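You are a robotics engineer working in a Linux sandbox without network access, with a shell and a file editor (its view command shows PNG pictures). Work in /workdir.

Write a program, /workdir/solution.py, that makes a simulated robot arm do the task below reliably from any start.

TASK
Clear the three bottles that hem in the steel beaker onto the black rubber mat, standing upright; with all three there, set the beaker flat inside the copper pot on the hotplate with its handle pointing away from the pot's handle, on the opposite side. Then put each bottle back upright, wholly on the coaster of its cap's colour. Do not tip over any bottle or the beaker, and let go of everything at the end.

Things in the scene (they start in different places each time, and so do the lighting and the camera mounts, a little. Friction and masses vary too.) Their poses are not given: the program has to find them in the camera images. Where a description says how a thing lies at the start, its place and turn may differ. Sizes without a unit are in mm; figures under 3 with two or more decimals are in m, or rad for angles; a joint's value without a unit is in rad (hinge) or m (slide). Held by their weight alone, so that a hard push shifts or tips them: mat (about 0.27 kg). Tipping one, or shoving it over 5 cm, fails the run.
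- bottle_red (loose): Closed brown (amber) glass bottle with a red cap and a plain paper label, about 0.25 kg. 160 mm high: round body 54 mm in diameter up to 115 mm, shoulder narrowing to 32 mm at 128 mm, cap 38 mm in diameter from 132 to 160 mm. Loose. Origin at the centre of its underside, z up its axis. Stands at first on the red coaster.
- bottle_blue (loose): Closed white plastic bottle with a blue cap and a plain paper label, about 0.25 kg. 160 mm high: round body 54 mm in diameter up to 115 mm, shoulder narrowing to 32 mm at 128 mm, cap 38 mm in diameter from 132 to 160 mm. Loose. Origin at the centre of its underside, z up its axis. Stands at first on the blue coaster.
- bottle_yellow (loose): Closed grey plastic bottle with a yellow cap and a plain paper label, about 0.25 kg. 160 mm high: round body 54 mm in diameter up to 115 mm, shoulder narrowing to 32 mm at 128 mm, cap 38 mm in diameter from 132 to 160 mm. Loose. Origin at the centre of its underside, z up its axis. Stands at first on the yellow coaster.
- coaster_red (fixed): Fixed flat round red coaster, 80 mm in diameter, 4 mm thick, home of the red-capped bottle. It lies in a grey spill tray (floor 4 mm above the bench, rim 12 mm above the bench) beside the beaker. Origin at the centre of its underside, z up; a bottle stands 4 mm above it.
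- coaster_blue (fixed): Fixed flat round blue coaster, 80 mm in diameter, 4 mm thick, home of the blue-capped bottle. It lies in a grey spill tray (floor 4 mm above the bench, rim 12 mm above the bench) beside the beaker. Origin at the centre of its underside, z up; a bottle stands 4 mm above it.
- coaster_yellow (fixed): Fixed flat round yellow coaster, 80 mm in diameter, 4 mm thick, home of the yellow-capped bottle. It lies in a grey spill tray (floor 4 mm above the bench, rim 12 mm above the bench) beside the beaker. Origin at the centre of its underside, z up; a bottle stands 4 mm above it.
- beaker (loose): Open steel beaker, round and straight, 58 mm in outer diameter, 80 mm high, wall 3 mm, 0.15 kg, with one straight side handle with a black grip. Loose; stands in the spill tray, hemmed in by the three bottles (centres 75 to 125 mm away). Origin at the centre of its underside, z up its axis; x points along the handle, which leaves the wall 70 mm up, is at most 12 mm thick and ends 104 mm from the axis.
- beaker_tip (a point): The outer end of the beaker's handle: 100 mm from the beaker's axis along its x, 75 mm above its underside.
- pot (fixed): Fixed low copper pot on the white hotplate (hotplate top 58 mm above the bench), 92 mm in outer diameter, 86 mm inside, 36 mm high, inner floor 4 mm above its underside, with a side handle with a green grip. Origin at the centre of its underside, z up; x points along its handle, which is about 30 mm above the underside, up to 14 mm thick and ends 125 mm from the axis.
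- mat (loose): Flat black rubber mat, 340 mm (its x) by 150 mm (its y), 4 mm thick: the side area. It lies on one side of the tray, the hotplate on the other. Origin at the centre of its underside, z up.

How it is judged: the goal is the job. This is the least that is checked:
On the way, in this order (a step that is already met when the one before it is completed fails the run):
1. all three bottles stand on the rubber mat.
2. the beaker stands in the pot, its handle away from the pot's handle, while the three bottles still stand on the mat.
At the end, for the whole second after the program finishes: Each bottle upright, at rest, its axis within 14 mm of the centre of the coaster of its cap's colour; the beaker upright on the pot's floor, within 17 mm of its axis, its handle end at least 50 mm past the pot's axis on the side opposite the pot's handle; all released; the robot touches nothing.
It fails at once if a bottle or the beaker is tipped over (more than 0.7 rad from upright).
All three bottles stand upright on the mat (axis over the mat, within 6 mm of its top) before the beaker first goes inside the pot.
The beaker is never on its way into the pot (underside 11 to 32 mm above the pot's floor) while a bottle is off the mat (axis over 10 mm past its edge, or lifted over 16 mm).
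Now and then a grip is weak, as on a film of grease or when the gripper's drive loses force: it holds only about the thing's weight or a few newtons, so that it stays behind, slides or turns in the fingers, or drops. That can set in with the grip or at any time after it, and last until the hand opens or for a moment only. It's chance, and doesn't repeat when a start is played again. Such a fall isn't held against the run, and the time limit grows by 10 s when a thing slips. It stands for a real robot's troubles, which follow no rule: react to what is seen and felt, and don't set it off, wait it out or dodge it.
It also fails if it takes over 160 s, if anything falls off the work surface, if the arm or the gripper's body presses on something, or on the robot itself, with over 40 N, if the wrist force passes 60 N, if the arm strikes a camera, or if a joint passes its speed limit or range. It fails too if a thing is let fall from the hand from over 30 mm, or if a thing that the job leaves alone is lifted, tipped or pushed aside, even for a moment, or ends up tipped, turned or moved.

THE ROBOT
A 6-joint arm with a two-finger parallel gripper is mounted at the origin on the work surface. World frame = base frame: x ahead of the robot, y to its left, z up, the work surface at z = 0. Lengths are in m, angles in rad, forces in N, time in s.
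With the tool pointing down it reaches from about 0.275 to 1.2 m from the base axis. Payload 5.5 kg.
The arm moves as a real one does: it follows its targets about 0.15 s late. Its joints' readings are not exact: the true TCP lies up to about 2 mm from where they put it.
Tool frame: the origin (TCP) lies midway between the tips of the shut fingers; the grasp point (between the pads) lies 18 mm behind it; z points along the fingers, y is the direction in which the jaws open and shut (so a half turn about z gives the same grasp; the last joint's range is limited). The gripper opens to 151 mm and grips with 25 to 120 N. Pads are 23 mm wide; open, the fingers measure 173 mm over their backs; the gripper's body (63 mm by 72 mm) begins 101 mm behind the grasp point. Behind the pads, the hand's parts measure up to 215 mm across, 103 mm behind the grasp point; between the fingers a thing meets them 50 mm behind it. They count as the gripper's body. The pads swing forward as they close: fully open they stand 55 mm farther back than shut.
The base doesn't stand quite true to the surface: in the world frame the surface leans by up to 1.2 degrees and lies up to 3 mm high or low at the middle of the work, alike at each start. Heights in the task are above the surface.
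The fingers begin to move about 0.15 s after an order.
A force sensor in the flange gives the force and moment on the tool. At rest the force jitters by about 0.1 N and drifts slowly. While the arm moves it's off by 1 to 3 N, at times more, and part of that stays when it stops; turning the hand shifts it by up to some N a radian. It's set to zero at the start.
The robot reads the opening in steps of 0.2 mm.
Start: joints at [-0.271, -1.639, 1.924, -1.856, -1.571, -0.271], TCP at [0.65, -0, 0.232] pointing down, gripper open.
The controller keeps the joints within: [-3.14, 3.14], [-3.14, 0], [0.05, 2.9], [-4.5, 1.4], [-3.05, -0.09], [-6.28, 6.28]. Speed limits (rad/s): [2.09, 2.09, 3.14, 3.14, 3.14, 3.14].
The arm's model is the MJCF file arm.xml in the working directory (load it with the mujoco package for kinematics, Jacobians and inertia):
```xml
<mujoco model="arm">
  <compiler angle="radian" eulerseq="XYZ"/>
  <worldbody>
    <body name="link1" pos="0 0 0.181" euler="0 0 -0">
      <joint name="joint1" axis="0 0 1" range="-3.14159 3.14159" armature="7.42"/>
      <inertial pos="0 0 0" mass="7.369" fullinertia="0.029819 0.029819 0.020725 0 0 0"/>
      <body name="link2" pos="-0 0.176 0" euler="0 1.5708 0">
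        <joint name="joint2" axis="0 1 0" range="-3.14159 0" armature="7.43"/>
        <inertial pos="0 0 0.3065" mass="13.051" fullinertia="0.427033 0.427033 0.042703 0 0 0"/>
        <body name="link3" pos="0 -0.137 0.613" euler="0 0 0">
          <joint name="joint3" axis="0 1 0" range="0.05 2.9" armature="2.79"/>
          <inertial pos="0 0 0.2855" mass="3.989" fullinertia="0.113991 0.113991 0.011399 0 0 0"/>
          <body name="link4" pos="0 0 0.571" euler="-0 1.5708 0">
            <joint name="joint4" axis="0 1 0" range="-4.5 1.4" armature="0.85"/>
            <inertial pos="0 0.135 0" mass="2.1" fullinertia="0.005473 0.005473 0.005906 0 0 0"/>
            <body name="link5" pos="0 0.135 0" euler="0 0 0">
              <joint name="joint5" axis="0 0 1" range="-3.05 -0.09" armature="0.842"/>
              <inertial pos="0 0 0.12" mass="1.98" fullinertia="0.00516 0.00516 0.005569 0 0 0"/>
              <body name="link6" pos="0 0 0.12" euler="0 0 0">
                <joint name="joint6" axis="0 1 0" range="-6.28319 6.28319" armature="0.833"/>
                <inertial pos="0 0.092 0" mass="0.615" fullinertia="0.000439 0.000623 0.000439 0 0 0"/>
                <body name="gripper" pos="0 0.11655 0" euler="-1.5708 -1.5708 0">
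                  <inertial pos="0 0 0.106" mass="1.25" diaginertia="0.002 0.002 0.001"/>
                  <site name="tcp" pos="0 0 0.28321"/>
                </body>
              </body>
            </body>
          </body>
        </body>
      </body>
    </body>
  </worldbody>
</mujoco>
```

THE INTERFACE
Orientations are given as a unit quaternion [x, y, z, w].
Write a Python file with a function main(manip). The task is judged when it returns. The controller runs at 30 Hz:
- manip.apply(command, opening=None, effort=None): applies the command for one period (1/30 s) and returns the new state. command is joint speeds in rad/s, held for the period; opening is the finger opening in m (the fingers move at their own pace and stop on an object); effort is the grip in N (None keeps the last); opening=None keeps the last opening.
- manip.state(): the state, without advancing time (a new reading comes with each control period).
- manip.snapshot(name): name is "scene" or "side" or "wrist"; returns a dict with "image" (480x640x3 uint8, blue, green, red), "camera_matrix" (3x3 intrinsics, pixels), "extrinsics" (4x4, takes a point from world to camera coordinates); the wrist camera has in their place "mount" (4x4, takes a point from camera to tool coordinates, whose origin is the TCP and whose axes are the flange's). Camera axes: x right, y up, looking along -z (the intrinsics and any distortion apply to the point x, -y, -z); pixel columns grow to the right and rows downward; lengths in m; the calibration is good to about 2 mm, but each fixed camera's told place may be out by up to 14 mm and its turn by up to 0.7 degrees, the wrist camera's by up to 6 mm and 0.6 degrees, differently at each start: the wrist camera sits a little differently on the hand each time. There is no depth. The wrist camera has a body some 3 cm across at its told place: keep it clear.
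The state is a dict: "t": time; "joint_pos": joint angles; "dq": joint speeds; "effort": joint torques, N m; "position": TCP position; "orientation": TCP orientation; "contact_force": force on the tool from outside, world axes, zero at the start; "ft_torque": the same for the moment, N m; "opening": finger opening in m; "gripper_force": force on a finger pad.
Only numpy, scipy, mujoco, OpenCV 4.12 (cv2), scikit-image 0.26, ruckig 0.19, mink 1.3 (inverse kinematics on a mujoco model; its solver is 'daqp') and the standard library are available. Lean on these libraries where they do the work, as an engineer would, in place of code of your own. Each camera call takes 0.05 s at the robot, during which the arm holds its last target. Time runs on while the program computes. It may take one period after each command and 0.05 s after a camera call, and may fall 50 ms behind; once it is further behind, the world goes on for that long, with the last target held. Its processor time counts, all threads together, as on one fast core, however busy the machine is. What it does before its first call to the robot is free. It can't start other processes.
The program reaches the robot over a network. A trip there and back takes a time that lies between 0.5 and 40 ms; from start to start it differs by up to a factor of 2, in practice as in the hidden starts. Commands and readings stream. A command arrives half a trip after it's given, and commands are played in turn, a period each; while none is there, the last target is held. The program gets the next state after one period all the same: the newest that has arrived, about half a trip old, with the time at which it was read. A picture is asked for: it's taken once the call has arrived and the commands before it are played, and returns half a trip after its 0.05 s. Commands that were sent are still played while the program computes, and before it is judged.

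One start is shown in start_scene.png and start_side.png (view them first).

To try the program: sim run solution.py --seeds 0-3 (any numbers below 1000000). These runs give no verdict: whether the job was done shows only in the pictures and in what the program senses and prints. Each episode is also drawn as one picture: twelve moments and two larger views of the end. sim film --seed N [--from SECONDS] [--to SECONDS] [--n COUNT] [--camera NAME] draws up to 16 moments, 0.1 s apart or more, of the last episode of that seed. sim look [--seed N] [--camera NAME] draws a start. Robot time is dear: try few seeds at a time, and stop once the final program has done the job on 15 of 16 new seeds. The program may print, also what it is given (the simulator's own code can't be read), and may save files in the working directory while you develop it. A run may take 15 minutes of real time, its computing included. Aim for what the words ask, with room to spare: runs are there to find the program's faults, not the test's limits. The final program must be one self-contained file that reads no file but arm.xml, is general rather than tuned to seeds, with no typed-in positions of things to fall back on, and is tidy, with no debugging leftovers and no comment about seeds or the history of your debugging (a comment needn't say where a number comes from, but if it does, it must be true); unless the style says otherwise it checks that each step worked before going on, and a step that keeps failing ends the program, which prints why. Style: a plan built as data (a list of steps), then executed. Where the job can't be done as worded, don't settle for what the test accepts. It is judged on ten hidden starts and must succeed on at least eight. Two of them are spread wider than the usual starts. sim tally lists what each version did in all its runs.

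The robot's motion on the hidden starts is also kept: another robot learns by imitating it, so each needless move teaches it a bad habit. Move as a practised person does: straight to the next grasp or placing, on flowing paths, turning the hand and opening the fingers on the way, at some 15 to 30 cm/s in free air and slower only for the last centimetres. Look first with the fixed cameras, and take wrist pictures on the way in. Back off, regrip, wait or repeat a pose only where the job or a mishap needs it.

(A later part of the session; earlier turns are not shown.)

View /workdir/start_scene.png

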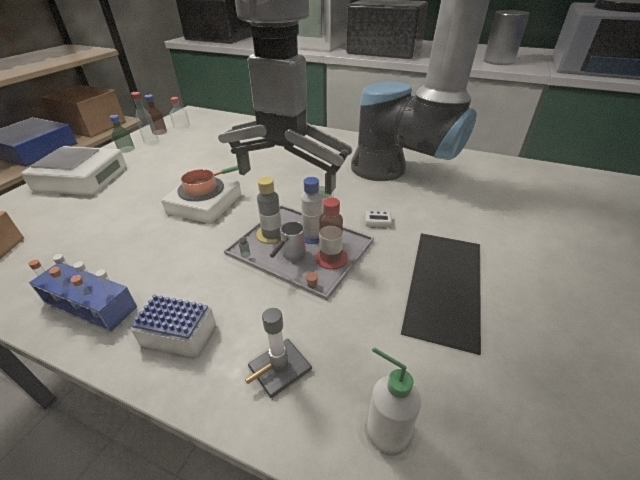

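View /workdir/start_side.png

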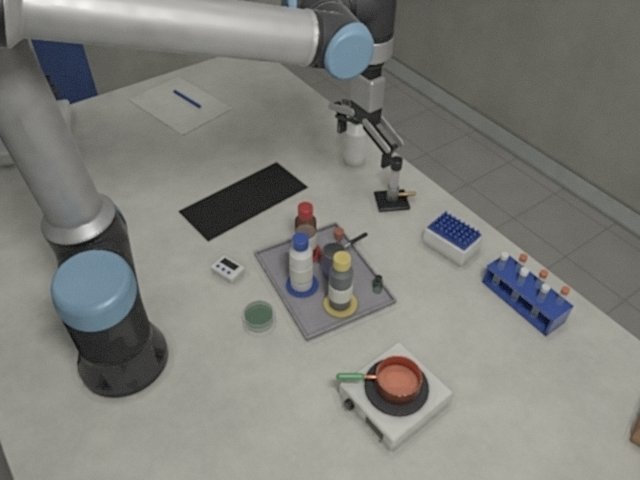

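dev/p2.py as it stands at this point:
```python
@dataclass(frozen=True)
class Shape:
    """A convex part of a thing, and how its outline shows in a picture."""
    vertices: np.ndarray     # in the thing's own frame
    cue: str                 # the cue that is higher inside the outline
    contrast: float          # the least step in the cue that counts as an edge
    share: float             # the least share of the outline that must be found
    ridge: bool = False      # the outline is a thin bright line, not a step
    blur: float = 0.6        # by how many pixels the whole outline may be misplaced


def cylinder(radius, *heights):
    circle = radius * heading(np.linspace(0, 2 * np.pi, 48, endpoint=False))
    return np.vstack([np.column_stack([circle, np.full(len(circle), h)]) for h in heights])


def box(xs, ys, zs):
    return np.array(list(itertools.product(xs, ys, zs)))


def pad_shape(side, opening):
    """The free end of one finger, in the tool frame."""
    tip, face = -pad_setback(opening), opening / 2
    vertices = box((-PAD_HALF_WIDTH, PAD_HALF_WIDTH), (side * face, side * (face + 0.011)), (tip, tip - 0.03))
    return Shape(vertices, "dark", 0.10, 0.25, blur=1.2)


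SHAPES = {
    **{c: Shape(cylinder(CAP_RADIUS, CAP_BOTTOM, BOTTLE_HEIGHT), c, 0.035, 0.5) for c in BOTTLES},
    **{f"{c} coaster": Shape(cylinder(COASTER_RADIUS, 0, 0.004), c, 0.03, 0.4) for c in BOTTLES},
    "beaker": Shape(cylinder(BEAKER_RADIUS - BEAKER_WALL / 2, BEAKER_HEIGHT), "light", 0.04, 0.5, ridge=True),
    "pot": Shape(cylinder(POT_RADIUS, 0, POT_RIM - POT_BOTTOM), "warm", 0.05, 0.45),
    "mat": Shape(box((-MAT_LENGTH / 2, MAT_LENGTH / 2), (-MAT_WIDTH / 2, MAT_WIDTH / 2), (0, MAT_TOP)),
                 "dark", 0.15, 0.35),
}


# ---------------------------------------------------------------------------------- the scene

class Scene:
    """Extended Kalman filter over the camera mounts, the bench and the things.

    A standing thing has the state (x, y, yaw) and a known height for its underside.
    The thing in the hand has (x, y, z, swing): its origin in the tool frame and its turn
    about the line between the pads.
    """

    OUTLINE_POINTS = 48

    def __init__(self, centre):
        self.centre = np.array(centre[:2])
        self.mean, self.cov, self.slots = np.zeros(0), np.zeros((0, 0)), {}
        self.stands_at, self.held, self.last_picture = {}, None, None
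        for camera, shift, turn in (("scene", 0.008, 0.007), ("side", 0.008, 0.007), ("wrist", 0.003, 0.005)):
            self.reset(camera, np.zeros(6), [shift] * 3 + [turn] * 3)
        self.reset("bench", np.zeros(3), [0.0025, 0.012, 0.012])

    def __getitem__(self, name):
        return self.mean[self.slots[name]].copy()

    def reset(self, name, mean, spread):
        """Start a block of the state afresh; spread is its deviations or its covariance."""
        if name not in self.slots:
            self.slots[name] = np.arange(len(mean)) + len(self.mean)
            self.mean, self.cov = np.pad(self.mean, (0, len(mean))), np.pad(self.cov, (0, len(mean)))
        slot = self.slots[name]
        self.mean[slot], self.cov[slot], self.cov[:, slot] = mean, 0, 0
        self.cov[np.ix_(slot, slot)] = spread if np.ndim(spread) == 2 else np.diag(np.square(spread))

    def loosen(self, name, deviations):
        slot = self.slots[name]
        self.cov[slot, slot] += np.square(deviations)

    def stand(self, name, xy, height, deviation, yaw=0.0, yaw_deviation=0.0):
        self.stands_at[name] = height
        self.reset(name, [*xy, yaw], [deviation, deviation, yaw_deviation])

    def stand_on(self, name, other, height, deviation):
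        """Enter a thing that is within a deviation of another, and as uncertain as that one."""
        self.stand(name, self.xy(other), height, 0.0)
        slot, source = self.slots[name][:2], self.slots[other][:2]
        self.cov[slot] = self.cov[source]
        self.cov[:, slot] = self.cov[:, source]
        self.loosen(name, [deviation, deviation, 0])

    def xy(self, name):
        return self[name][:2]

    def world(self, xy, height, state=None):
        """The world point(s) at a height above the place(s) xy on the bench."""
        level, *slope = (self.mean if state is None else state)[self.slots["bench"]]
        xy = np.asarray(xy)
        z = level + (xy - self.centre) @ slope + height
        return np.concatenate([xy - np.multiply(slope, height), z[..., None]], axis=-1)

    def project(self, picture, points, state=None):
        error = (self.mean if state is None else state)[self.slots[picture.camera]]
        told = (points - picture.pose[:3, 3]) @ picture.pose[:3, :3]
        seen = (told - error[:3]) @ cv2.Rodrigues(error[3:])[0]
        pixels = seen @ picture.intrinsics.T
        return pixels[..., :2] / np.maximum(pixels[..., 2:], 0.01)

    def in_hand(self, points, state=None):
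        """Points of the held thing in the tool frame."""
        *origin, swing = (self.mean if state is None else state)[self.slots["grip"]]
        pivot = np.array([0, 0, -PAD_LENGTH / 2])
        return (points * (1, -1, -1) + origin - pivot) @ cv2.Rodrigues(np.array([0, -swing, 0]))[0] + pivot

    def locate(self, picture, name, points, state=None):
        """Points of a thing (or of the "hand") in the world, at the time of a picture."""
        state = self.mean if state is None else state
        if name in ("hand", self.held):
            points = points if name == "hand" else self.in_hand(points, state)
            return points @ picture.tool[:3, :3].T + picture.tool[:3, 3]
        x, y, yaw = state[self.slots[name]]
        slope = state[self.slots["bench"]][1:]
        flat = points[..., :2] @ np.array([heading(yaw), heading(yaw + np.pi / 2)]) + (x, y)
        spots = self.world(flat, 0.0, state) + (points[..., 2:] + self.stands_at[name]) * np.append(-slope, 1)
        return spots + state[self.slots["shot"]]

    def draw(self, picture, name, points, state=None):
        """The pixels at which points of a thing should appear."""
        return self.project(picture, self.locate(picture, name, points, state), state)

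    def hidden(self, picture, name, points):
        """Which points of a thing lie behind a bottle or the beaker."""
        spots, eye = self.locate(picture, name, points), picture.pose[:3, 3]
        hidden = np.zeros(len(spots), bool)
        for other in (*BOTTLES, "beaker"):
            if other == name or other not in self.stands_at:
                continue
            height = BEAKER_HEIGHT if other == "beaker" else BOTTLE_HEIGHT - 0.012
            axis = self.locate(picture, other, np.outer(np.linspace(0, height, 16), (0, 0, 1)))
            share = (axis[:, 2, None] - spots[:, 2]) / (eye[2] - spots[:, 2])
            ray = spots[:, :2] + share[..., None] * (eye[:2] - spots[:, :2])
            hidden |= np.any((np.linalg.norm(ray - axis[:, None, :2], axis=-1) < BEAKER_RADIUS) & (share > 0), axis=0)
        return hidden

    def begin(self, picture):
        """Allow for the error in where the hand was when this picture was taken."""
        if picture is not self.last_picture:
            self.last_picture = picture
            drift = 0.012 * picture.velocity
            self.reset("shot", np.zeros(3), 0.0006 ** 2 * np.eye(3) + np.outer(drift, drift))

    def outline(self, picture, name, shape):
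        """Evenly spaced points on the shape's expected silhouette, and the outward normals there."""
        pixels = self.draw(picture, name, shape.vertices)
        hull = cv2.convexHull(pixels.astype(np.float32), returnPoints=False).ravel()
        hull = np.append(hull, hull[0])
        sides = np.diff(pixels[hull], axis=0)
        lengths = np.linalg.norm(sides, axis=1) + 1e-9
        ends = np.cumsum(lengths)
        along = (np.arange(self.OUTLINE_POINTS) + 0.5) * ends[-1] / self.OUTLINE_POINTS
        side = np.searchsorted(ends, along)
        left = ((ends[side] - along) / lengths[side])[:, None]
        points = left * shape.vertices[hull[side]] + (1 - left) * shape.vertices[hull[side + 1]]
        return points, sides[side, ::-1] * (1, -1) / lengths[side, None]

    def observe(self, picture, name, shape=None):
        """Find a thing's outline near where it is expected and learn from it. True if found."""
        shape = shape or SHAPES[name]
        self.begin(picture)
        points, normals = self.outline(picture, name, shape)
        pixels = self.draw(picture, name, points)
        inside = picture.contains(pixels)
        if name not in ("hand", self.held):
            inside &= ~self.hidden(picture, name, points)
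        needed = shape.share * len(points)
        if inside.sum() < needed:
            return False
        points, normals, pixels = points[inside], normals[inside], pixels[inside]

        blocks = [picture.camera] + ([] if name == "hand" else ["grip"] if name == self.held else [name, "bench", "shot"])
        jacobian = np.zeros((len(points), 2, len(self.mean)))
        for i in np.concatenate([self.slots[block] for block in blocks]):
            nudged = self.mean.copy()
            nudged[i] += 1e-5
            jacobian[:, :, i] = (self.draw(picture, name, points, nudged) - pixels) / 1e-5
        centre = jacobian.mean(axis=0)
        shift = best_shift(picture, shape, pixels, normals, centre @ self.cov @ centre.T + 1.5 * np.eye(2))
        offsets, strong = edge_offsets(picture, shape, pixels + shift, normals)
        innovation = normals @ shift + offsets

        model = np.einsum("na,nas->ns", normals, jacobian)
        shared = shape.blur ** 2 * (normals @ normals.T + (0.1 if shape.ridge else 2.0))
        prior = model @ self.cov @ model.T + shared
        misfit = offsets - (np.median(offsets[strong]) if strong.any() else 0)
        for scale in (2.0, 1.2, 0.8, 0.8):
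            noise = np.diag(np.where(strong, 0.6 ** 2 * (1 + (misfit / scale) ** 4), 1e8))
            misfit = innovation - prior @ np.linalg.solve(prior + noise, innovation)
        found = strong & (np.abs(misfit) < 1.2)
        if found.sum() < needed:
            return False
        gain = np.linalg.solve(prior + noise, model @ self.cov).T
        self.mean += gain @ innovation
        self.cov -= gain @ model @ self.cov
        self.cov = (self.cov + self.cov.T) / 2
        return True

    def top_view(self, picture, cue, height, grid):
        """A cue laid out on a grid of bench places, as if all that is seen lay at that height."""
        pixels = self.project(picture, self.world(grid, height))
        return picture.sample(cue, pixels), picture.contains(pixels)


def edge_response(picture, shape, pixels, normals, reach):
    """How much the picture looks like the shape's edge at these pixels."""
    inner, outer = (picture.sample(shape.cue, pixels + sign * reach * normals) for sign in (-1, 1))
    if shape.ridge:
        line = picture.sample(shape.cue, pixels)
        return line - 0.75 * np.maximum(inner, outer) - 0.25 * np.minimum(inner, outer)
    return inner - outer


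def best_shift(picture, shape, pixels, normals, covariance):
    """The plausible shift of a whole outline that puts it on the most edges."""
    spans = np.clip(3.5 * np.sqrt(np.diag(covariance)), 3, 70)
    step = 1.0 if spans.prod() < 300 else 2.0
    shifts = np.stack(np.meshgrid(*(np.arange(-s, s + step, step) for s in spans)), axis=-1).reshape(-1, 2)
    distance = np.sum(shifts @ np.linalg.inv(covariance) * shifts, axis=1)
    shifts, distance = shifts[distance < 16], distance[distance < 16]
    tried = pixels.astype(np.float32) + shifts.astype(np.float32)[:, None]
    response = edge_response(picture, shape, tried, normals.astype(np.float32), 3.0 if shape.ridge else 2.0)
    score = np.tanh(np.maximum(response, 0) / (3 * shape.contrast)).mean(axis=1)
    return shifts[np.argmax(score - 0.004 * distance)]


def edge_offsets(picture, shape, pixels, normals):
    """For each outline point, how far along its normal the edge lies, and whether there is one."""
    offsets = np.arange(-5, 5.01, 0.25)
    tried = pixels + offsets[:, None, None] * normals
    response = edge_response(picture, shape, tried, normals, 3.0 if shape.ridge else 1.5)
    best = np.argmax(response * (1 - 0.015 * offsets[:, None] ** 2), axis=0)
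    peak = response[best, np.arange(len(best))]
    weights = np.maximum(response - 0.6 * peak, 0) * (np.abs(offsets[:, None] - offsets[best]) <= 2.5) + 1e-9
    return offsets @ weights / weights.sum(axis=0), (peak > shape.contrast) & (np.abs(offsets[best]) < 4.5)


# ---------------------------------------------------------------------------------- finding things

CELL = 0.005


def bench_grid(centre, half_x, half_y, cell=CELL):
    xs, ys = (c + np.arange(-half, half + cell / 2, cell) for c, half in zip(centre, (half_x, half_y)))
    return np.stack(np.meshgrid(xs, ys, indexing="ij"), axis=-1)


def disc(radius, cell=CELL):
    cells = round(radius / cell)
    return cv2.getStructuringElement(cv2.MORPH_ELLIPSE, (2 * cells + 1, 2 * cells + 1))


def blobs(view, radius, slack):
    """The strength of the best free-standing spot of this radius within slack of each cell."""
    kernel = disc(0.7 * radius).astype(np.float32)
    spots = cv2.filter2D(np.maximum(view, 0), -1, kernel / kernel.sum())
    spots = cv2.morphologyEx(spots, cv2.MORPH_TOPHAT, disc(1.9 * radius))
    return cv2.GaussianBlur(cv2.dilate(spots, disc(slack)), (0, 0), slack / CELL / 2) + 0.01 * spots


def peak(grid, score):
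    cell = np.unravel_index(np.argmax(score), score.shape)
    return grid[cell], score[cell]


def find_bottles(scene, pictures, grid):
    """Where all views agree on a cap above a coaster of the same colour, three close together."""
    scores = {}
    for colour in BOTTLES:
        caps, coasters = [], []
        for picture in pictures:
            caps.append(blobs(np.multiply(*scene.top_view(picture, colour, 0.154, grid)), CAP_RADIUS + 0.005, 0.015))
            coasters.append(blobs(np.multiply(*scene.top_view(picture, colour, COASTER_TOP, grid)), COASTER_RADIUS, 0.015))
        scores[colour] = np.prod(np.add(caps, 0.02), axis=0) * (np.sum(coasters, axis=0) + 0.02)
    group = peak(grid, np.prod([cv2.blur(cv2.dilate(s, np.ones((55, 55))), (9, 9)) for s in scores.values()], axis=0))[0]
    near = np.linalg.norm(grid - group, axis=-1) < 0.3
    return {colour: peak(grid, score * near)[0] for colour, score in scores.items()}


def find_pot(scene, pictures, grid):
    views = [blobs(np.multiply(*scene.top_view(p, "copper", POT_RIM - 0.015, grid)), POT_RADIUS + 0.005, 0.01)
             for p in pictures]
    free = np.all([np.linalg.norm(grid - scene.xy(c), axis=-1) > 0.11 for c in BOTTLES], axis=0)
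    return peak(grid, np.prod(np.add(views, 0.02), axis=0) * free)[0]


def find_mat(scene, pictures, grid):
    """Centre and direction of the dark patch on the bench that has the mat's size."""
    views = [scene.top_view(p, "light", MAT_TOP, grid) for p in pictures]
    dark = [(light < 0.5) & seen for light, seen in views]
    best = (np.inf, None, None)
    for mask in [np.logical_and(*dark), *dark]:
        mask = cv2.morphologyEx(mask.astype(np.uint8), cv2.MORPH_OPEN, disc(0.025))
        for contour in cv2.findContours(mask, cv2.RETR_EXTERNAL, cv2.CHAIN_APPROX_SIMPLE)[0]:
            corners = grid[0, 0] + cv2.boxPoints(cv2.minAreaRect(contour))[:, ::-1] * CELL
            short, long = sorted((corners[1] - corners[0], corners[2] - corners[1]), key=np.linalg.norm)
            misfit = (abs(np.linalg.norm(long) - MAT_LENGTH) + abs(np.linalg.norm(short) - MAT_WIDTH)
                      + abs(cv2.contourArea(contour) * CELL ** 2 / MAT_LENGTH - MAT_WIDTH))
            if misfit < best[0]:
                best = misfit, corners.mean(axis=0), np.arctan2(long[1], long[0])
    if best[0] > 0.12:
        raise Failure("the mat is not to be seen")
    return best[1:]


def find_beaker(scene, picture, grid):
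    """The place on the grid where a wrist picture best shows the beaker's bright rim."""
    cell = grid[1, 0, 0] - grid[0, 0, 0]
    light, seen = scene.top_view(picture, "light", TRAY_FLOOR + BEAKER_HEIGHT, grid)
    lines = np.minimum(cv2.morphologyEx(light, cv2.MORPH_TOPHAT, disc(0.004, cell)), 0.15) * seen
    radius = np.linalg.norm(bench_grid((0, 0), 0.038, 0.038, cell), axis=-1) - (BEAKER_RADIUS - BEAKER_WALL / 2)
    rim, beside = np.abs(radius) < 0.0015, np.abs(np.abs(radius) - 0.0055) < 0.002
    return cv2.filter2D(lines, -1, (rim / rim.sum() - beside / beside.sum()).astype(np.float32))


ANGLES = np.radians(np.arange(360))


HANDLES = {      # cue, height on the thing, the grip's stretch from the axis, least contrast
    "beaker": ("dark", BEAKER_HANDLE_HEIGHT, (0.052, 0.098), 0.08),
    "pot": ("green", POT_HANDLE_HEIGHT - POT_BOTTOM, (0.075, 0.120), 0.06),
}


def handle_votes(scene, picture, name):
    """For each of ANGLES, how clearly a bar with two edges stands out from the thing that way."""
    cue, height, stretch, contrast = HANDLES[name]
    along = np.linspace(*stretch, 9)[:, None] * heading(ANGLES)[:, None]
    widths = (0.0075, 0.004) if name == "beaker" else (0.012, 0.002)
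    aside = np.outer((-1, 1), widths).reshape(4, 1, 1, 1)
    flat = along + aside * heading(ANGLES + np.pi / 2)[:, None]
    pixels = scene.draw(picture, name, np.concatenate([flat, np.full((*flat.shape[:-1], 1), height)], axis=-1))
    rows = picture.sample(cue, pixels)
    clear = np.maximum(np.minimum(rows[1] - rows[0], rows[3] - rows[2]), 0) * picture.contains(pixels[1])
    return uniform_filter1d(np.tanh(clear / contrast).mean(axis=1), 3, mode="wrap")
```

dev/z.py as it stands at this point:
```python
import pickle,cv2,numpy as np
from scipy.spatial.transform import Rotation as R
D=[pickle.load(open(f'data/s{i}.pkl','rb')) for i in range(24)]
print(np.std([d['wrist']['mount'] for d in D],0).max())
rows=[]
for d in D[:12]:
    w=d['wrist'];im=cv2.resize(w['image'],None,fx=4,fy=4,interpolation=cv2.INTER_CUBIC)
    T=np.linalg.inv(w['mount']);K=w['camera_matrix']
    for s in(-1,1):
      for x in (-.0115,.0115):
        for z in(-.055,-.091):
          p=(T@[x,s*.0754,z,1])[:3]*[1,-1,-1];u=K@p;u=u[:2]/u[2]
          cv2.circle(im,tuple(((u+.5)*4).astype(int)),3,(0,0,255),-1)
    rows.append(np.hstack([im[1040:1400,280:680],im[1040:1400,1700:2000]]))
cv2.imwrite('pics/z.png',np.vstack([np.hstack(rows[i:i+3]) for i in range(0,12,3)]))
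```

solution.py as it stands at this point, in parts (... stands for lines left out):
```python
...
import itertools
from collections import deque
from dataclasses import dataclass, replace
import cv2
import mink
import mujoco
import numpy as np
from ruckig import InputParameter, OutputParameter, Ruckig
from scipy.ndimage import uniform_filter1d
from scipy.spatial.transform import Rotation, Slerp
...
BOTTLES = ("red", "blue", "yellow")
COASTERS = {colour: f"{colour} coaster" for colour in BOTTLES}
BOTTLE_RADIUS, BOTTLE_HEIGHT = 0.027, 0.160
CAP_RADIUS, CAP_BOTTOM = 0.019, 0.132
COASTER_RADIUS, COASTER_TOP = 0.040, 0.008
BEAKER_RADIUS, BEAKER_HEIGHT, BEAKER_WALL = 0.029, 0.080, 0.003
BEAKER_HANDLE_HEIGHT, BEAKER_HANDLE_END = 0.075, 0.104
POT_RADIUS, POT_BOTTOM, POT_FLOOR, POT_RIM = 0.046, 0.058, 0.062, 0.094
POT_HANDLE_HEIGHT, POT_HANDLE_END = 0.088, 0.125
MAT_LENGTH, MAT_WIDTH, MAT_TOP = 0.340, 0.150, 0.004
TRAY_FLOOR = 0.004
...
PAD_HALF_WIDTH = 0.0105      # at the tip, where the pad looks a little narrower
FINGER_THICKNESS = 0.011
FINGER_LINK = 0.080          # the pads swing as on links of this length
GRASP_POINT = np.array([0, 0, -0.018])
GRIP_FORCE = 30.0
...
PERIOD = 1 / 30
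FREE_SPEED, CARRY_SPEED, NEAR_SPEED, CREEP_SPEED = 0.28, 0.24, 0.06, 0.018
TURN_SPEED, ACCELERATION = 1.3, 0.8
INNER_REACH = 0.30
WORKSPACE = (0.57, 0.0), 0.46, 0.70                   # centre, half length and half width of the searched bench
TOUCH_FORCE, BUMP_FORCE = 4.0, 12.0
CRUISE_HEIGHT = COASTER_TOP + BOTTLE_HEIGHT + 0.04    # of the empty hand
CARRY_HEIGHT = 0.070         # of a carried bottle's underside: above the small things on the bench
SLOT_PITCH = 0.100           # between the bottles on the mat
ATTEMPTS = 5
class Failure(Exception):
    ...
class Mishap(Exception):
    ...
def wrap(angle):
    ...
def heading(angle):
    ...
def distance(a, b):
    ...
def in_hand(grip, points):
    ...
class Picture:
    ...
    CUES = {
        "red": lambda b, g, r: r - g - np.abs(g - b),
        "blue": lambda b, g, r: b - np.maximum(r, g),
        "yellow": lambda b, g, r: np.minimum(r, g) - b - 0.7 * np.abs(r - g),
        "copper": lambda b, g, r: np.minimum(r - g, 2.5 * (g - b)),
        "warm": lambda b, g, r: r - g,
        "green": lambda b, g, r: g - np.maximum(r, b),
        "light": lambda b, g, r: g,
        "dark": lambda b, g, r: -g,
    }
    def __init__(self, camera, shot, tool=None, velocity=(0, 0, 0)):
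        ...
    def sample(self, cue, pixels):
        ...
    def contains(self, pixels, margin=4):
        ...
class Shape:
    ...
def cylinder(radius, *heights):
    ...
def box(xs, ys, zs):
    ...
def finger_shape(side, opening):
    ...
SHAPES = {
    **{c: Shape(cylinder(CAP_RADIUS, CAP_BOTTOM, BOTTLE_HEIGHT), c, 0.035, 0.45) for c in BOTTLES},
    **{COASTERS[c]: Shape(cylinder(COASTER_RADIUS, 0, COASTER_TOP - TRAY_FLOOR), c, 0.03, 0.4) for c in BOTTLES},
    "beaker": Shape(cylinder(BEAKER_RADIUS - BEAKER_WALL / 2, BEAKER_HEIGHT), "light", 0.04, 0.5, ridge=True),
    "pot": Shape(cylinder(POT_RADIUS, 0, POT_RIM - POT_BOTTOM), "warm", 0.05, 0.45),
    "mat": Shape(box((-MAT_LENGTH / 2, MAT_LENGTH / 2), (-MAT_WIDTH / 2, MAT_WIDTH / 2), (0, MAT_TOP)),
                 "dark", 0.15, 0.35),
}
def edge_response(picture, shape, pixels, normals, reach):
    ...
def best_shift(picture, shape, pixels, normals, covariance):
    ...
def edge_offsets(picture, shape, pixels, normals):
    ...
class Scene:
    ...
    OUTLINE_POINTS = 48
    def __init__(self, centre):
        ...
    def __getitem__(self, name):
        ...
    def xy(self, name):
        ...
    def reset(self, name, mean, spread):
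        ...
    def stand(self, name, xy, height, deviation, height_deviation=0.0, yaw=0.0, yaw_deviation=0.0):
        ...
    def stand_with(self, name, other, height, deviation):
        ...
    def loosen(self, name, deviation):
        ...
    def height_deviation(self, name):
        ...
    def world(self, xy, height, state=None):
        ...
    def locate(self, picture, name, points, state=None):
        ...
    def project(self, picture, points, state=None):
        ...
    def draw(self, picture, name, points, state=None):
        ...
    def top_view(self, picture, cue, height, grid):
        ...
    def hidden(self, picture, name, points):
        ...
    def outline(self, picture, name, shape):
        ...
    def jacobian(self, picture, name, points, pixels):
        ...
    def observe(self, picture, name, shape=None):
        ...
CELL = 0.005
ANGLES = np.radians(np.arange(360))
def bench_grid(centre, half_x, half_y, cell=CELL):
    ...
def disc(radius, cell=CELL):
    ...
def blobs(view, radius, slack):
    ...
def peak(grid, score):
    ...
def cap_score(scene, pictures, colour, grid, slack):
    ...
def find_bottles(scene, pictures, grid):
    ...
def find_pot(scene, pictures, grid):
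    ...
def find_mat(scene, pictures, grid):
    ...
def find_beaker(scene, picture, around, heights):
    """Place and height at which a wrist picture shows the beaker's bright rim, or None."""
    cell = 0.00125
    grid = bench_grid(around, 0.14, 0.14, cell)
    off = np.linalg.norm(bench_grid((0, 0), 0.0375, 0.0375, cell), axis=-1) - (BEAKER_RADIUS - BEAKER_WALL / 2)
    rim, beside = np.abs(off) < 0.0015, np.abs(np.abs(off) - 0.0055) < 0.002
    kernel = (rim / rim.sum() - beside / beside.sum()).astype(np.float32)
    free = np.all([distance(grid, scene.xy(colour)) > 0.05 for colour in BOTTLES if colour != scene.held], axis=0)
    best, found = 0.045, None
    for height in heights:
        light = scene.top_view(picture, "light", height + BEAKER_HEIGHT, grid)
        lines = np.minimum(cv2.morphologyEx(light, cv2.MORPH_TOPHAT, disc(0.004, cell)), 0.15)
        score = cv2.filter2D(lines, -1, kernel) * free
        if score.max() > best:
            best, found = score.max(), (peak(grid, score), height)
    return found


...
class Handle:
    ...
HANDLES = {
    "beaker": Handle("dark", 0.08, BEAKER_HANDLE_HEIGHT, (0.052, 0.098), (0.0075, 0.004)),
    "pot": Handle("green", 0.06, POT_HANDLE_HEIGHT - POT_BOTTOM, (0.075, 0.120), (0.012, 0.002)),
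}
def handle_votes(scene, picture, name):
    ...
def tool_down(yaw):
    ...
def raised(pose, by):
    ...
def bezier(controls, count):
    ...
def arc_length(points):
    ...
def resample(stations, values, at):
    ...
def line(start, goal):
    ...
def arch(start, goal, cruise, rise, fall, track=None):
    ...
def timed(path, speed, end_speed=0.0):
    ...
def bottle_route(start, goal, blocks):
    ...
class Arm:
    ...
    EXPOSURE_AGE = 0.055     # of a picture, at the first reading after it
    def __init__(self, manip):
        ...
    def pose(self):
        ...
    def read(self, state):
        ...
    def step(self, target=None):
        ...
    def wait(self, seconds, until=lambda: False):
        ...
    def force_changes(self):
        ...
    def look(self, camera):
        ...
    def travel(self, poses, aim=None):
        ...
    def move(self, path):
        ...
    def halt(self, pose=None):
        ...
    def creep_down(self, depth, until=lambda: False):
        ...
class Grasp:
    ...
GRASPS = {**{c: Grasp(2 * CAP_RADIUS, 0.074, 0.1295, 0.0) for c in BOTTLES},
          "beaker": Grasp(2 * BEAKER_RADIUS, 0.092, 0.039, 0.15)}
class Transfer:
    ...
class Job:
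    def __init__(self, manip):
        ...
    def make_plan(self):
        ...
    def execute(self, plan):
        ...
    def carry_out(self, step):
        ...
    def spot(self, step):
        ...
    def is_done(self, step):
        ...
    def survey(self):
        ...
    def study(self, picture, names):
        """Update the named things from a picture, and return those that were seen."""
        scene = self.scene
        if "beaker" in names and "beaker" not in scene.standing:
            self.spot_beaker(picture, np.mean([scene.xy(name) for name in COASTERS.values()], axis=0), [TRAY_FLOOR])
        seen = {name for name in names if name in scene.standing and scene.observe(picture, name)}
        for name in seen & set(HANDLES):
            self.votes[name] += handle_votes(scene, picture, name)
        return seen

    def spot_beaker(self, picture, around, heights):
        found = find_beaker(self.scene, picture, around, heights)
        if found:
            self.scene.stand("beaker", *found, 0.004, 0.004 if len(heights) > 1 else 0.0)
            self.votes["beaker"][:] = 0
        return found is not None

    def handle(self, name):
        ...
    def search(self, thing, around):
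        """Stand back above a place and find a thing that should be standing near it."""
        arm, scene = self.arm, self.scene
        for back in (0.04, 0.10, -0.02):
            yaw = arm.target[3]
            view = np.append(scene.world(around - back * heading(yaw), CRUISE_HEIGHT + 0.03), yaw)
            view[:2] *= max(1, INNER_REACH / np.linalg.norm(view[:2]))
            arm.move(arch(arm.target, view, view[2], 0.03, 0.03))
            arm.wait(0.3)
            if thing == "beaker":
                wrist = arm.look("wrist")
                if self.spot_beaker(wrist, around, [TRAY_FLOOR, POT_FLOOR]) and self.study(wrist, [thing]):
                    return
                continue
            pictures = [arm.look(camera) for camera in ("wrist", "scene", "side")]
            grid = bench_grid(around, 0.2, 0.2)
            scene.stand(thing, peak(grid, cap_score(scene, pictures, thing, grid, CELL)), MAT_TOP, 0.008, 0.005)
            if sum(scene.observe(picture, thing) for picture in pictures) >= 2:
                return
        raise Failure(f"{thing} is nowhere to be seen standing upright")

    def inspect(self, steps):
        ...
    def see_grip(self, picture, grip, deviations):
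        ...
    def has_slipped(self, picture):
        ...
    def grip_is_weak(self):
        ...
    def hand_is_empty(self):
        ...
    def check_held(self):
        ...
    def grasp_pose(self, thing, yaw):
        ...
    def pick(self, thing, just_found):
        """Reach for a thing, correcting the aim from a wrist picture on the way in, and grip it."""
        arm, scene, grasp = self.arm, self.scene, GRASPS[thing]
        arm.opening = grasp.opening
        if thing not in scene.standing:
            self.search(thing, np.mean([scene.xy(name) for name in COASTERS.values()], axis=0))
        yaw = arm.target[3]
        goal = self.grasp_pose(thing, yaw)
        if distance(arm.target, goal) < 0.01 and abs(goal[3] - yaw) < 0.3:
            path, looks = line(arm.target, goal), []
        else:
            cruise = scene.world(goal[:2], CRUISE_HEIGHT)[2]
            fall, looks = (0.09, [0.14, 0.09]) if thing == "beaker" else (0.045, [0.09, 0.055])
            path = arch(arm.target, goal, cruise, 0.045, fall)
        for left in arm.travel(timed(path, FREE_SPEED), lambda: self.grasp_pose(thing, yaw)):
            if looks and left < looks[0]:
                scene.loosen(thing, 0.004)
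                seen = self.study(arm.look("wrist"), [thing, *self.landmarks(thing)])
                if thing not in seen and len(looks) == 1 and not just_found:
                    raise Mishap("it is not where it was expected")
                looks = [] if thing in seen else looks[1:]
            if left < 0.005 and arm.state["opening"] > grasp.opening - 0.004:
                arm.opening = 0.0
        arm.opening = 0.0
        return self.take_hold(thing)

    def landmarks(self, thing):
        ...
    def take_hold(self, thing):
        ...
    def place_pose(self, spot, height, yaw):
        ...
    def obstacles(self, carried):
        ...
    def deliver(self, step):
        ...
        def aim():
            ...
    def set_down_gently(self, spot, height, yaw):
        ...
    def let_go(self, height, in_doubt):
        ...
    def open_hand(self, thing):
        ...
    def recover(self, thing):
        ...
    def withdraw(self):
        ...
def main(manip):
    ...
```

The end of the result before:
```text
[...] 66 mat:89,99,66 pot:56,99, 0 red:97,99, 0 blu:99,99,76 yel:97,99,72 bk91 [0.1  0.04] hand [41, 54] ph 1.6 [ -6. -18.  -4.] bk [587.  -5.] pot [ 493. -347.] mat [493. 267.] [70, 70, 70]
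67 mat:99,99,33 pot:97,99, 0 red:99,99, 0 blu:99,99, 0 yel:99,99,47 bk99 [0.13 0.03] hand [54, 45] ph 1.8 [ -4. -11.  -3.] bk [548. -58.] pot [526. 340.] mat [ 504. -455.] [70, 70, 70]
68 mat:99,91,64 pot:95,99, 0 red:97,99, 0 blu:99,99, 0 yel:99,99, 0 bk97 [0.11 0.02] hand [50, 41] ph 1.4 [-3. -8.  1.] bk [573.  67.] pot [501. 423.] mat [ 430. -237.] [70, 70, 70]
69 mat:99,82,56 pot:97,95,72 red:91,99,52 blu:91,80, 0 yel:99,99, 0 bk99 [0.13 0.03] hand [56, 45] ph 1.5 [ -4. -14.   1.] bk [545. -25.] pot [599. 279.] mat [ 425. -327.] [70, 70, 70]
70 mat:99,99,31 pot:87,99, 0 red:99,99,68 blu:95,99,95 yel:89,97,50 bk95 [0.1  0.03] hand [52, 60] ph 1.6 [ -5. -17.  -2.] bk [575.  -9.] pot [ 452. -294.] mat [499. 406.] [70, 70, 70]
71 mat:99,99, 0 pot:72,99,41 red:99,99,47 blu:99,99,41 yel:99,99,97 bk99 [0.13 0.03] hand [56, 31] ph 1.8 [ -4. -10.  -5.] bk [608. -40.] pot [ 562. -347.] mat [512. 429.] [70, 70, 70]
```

```bash
cd /workdir; python - <<'E'
s=open('solution.py').read()
def rep(a,b):
    global s
    assert s.count(a)==1,(s.count(a),a)
    s=s.replace(a,b)
rep('''        found = find_beaker(self.scene, picture, around, heights)
        if found:
            self.scene.stand("beaker", *found, 0.004, 0.004 if len(heights) > 1 else 0.0)
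            self.votes["beaker"][:] = 0
        return found is not None
''','''        """Enter the beaker in the scene if this wrist picture clearly shows it near a place."""
        scene = self.scene
        scene.stand("beaker", *find_beaker(scene, picture, around, heights), 0.004, 0.004 if len(heights) > 1 else 0.0)
        if not scene.observe(picture, "beaker", replace(SHAPES["beaker"], share=0.7)):
            scene.standing.remove("beaker")
            return False
        self.votes["beaker"] = handle_votes(scene, picture, "beaker")
        return True
''')
rep('''        if "beaker" in names and "beaker" not in scene.standing:
            self.spot_beaker(picture, np.mean([scene.xy(name) for name in COASTERS.values()], axis=0), [TRAY_FLOOR])
        seen = {name for name in names if name in scene.standing and scene.observe(picture, name)}
        for name in seen & set(HANDLES):
            self.votes[name] += handle_votes(scene, picture, name)
        return seen
''','''        seen = {name for name in names if name in scene.standing and scene.observe(picture, name)}
        for name in seen & set(HANDLES):
            self.votes[name] += handle_votes(scene, picture, name)
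        if "beaker" in names and "beaker" not in scene.standing:
            self.spot_beaker(picture, self.among_coasters(), [TRAY_FLOOR])
        return seen

    def among_coasters(self):
        return np.mean([self.scene.xy(name) for name in COASTERS.values()], axis=0)
''')
rep("self.search(thing, np.mean([scene.xy(name) for name in COASTERS.values()], axis=0))","self.search(thing, self.among_coasters())")
rep('''                wrist = arm.look("wrist")
                if self.spot_beaker(wrist, around, [TRAY_FLOOR, POT_FLOOR]) and self.study(wrist, [thing]):
''','''                if self.spot_beaker(arm.look("wrist"), around, [TRAY_FLOOR, POT_FLOOR]):
''')
rep("shows the beaker's bright rim, or None.","best shows the beaker's bright rim.")
rep("    best, found = 0.045, None\n","    candidates = []\n")
rep('''        if score.max() > best:
            best, found = score.max(), (peak(grid, score), height)
    return found
''','''        candidates.append((score.max(), peak(grid, score), height))
    return max(candidates, key=lambda candidate: candidate[0])[1:]
''')
open('solution.py','w').write(s)
E
cat > dev/t4.py <<'E'
import pickle,sys,time
sys.path.insert(0,'.')
from solution import *
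np.set_printoptions(precision=3,suppress=True,linewidth=200)
class M:
    def __init__(s,d): s.d=d
    def state(s): return s.d['state']
    def snapshot(s,n): return s.d[n]
bad=0;fp=0;miss=[]
for i in range(72):
    d=pickle.load(open(f'data/s{i}.pkl','rb'));j=Job(M(d));j.survey();sc=j.scene
    if 'beaker' not in sc.standing: miss.append(i)
    else:
        e={k:dict(v) for k,v in d.items()};e['wrist']['image']=im=d['wrist']['image'].copy()
        u=sc.draw(j.arm.look('wrist'),'beaker',np.array([[0,0,.08]]))[0];cv2.circle(im,tuple(u.astype(int)),32,(110,110,110),-1)
        k=Job(M(e));k.survey()
        if 'beaker' in k.scene.standing: print(i,'false beaker',distance(k.scene.xy('beaker'),sc.xy('beaker')))
    for cam in('scene','side'):
        e={k:dict(v) for k,v in d.items()};e[cam]['image']=im=d[cam]['image'].copy()
        u=sc.draw(Picture(cam,d[cam]),'pot',np.array([[0,0,.02]]))[0];cv2.circle(im,tuple(u.astype(int)),32,(150,150,150),-1)
        k=Job(M(e))
        try:k.survey();f=''
        except Failure as x: f=str(x)
        if f or distance(k.scene.xy('pot'),sc.xy('pot'))>.008: print(i,cam,f,k.scene.xy('pot'),sc.xy('pot'))
print('beaker deferred',miss)
E
OMP_NUM_THREADS=1 python dev/t4.py
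```

```text
9 scene not to be seen: pot [ 0.41  -0.035] [0.568 0.378]
14 scene not to be seen: pot [ 0.515 -0.285] [0.44  0.326]
14 side not to be seen: pot [ 0.515 -0.285] [0.44  0.326]
34 side the pot's handle is not to be seen [ 0.405 -0.32 ] [ 0.399 -0.326]
57 scene  [0.462 0.419] [0.465 0.427]
63 scene  [0.514 0.329] [0.517 0.337]
65 scene  [0.523 0.388] [0.526 0.395]
beaker deferred [44]
```

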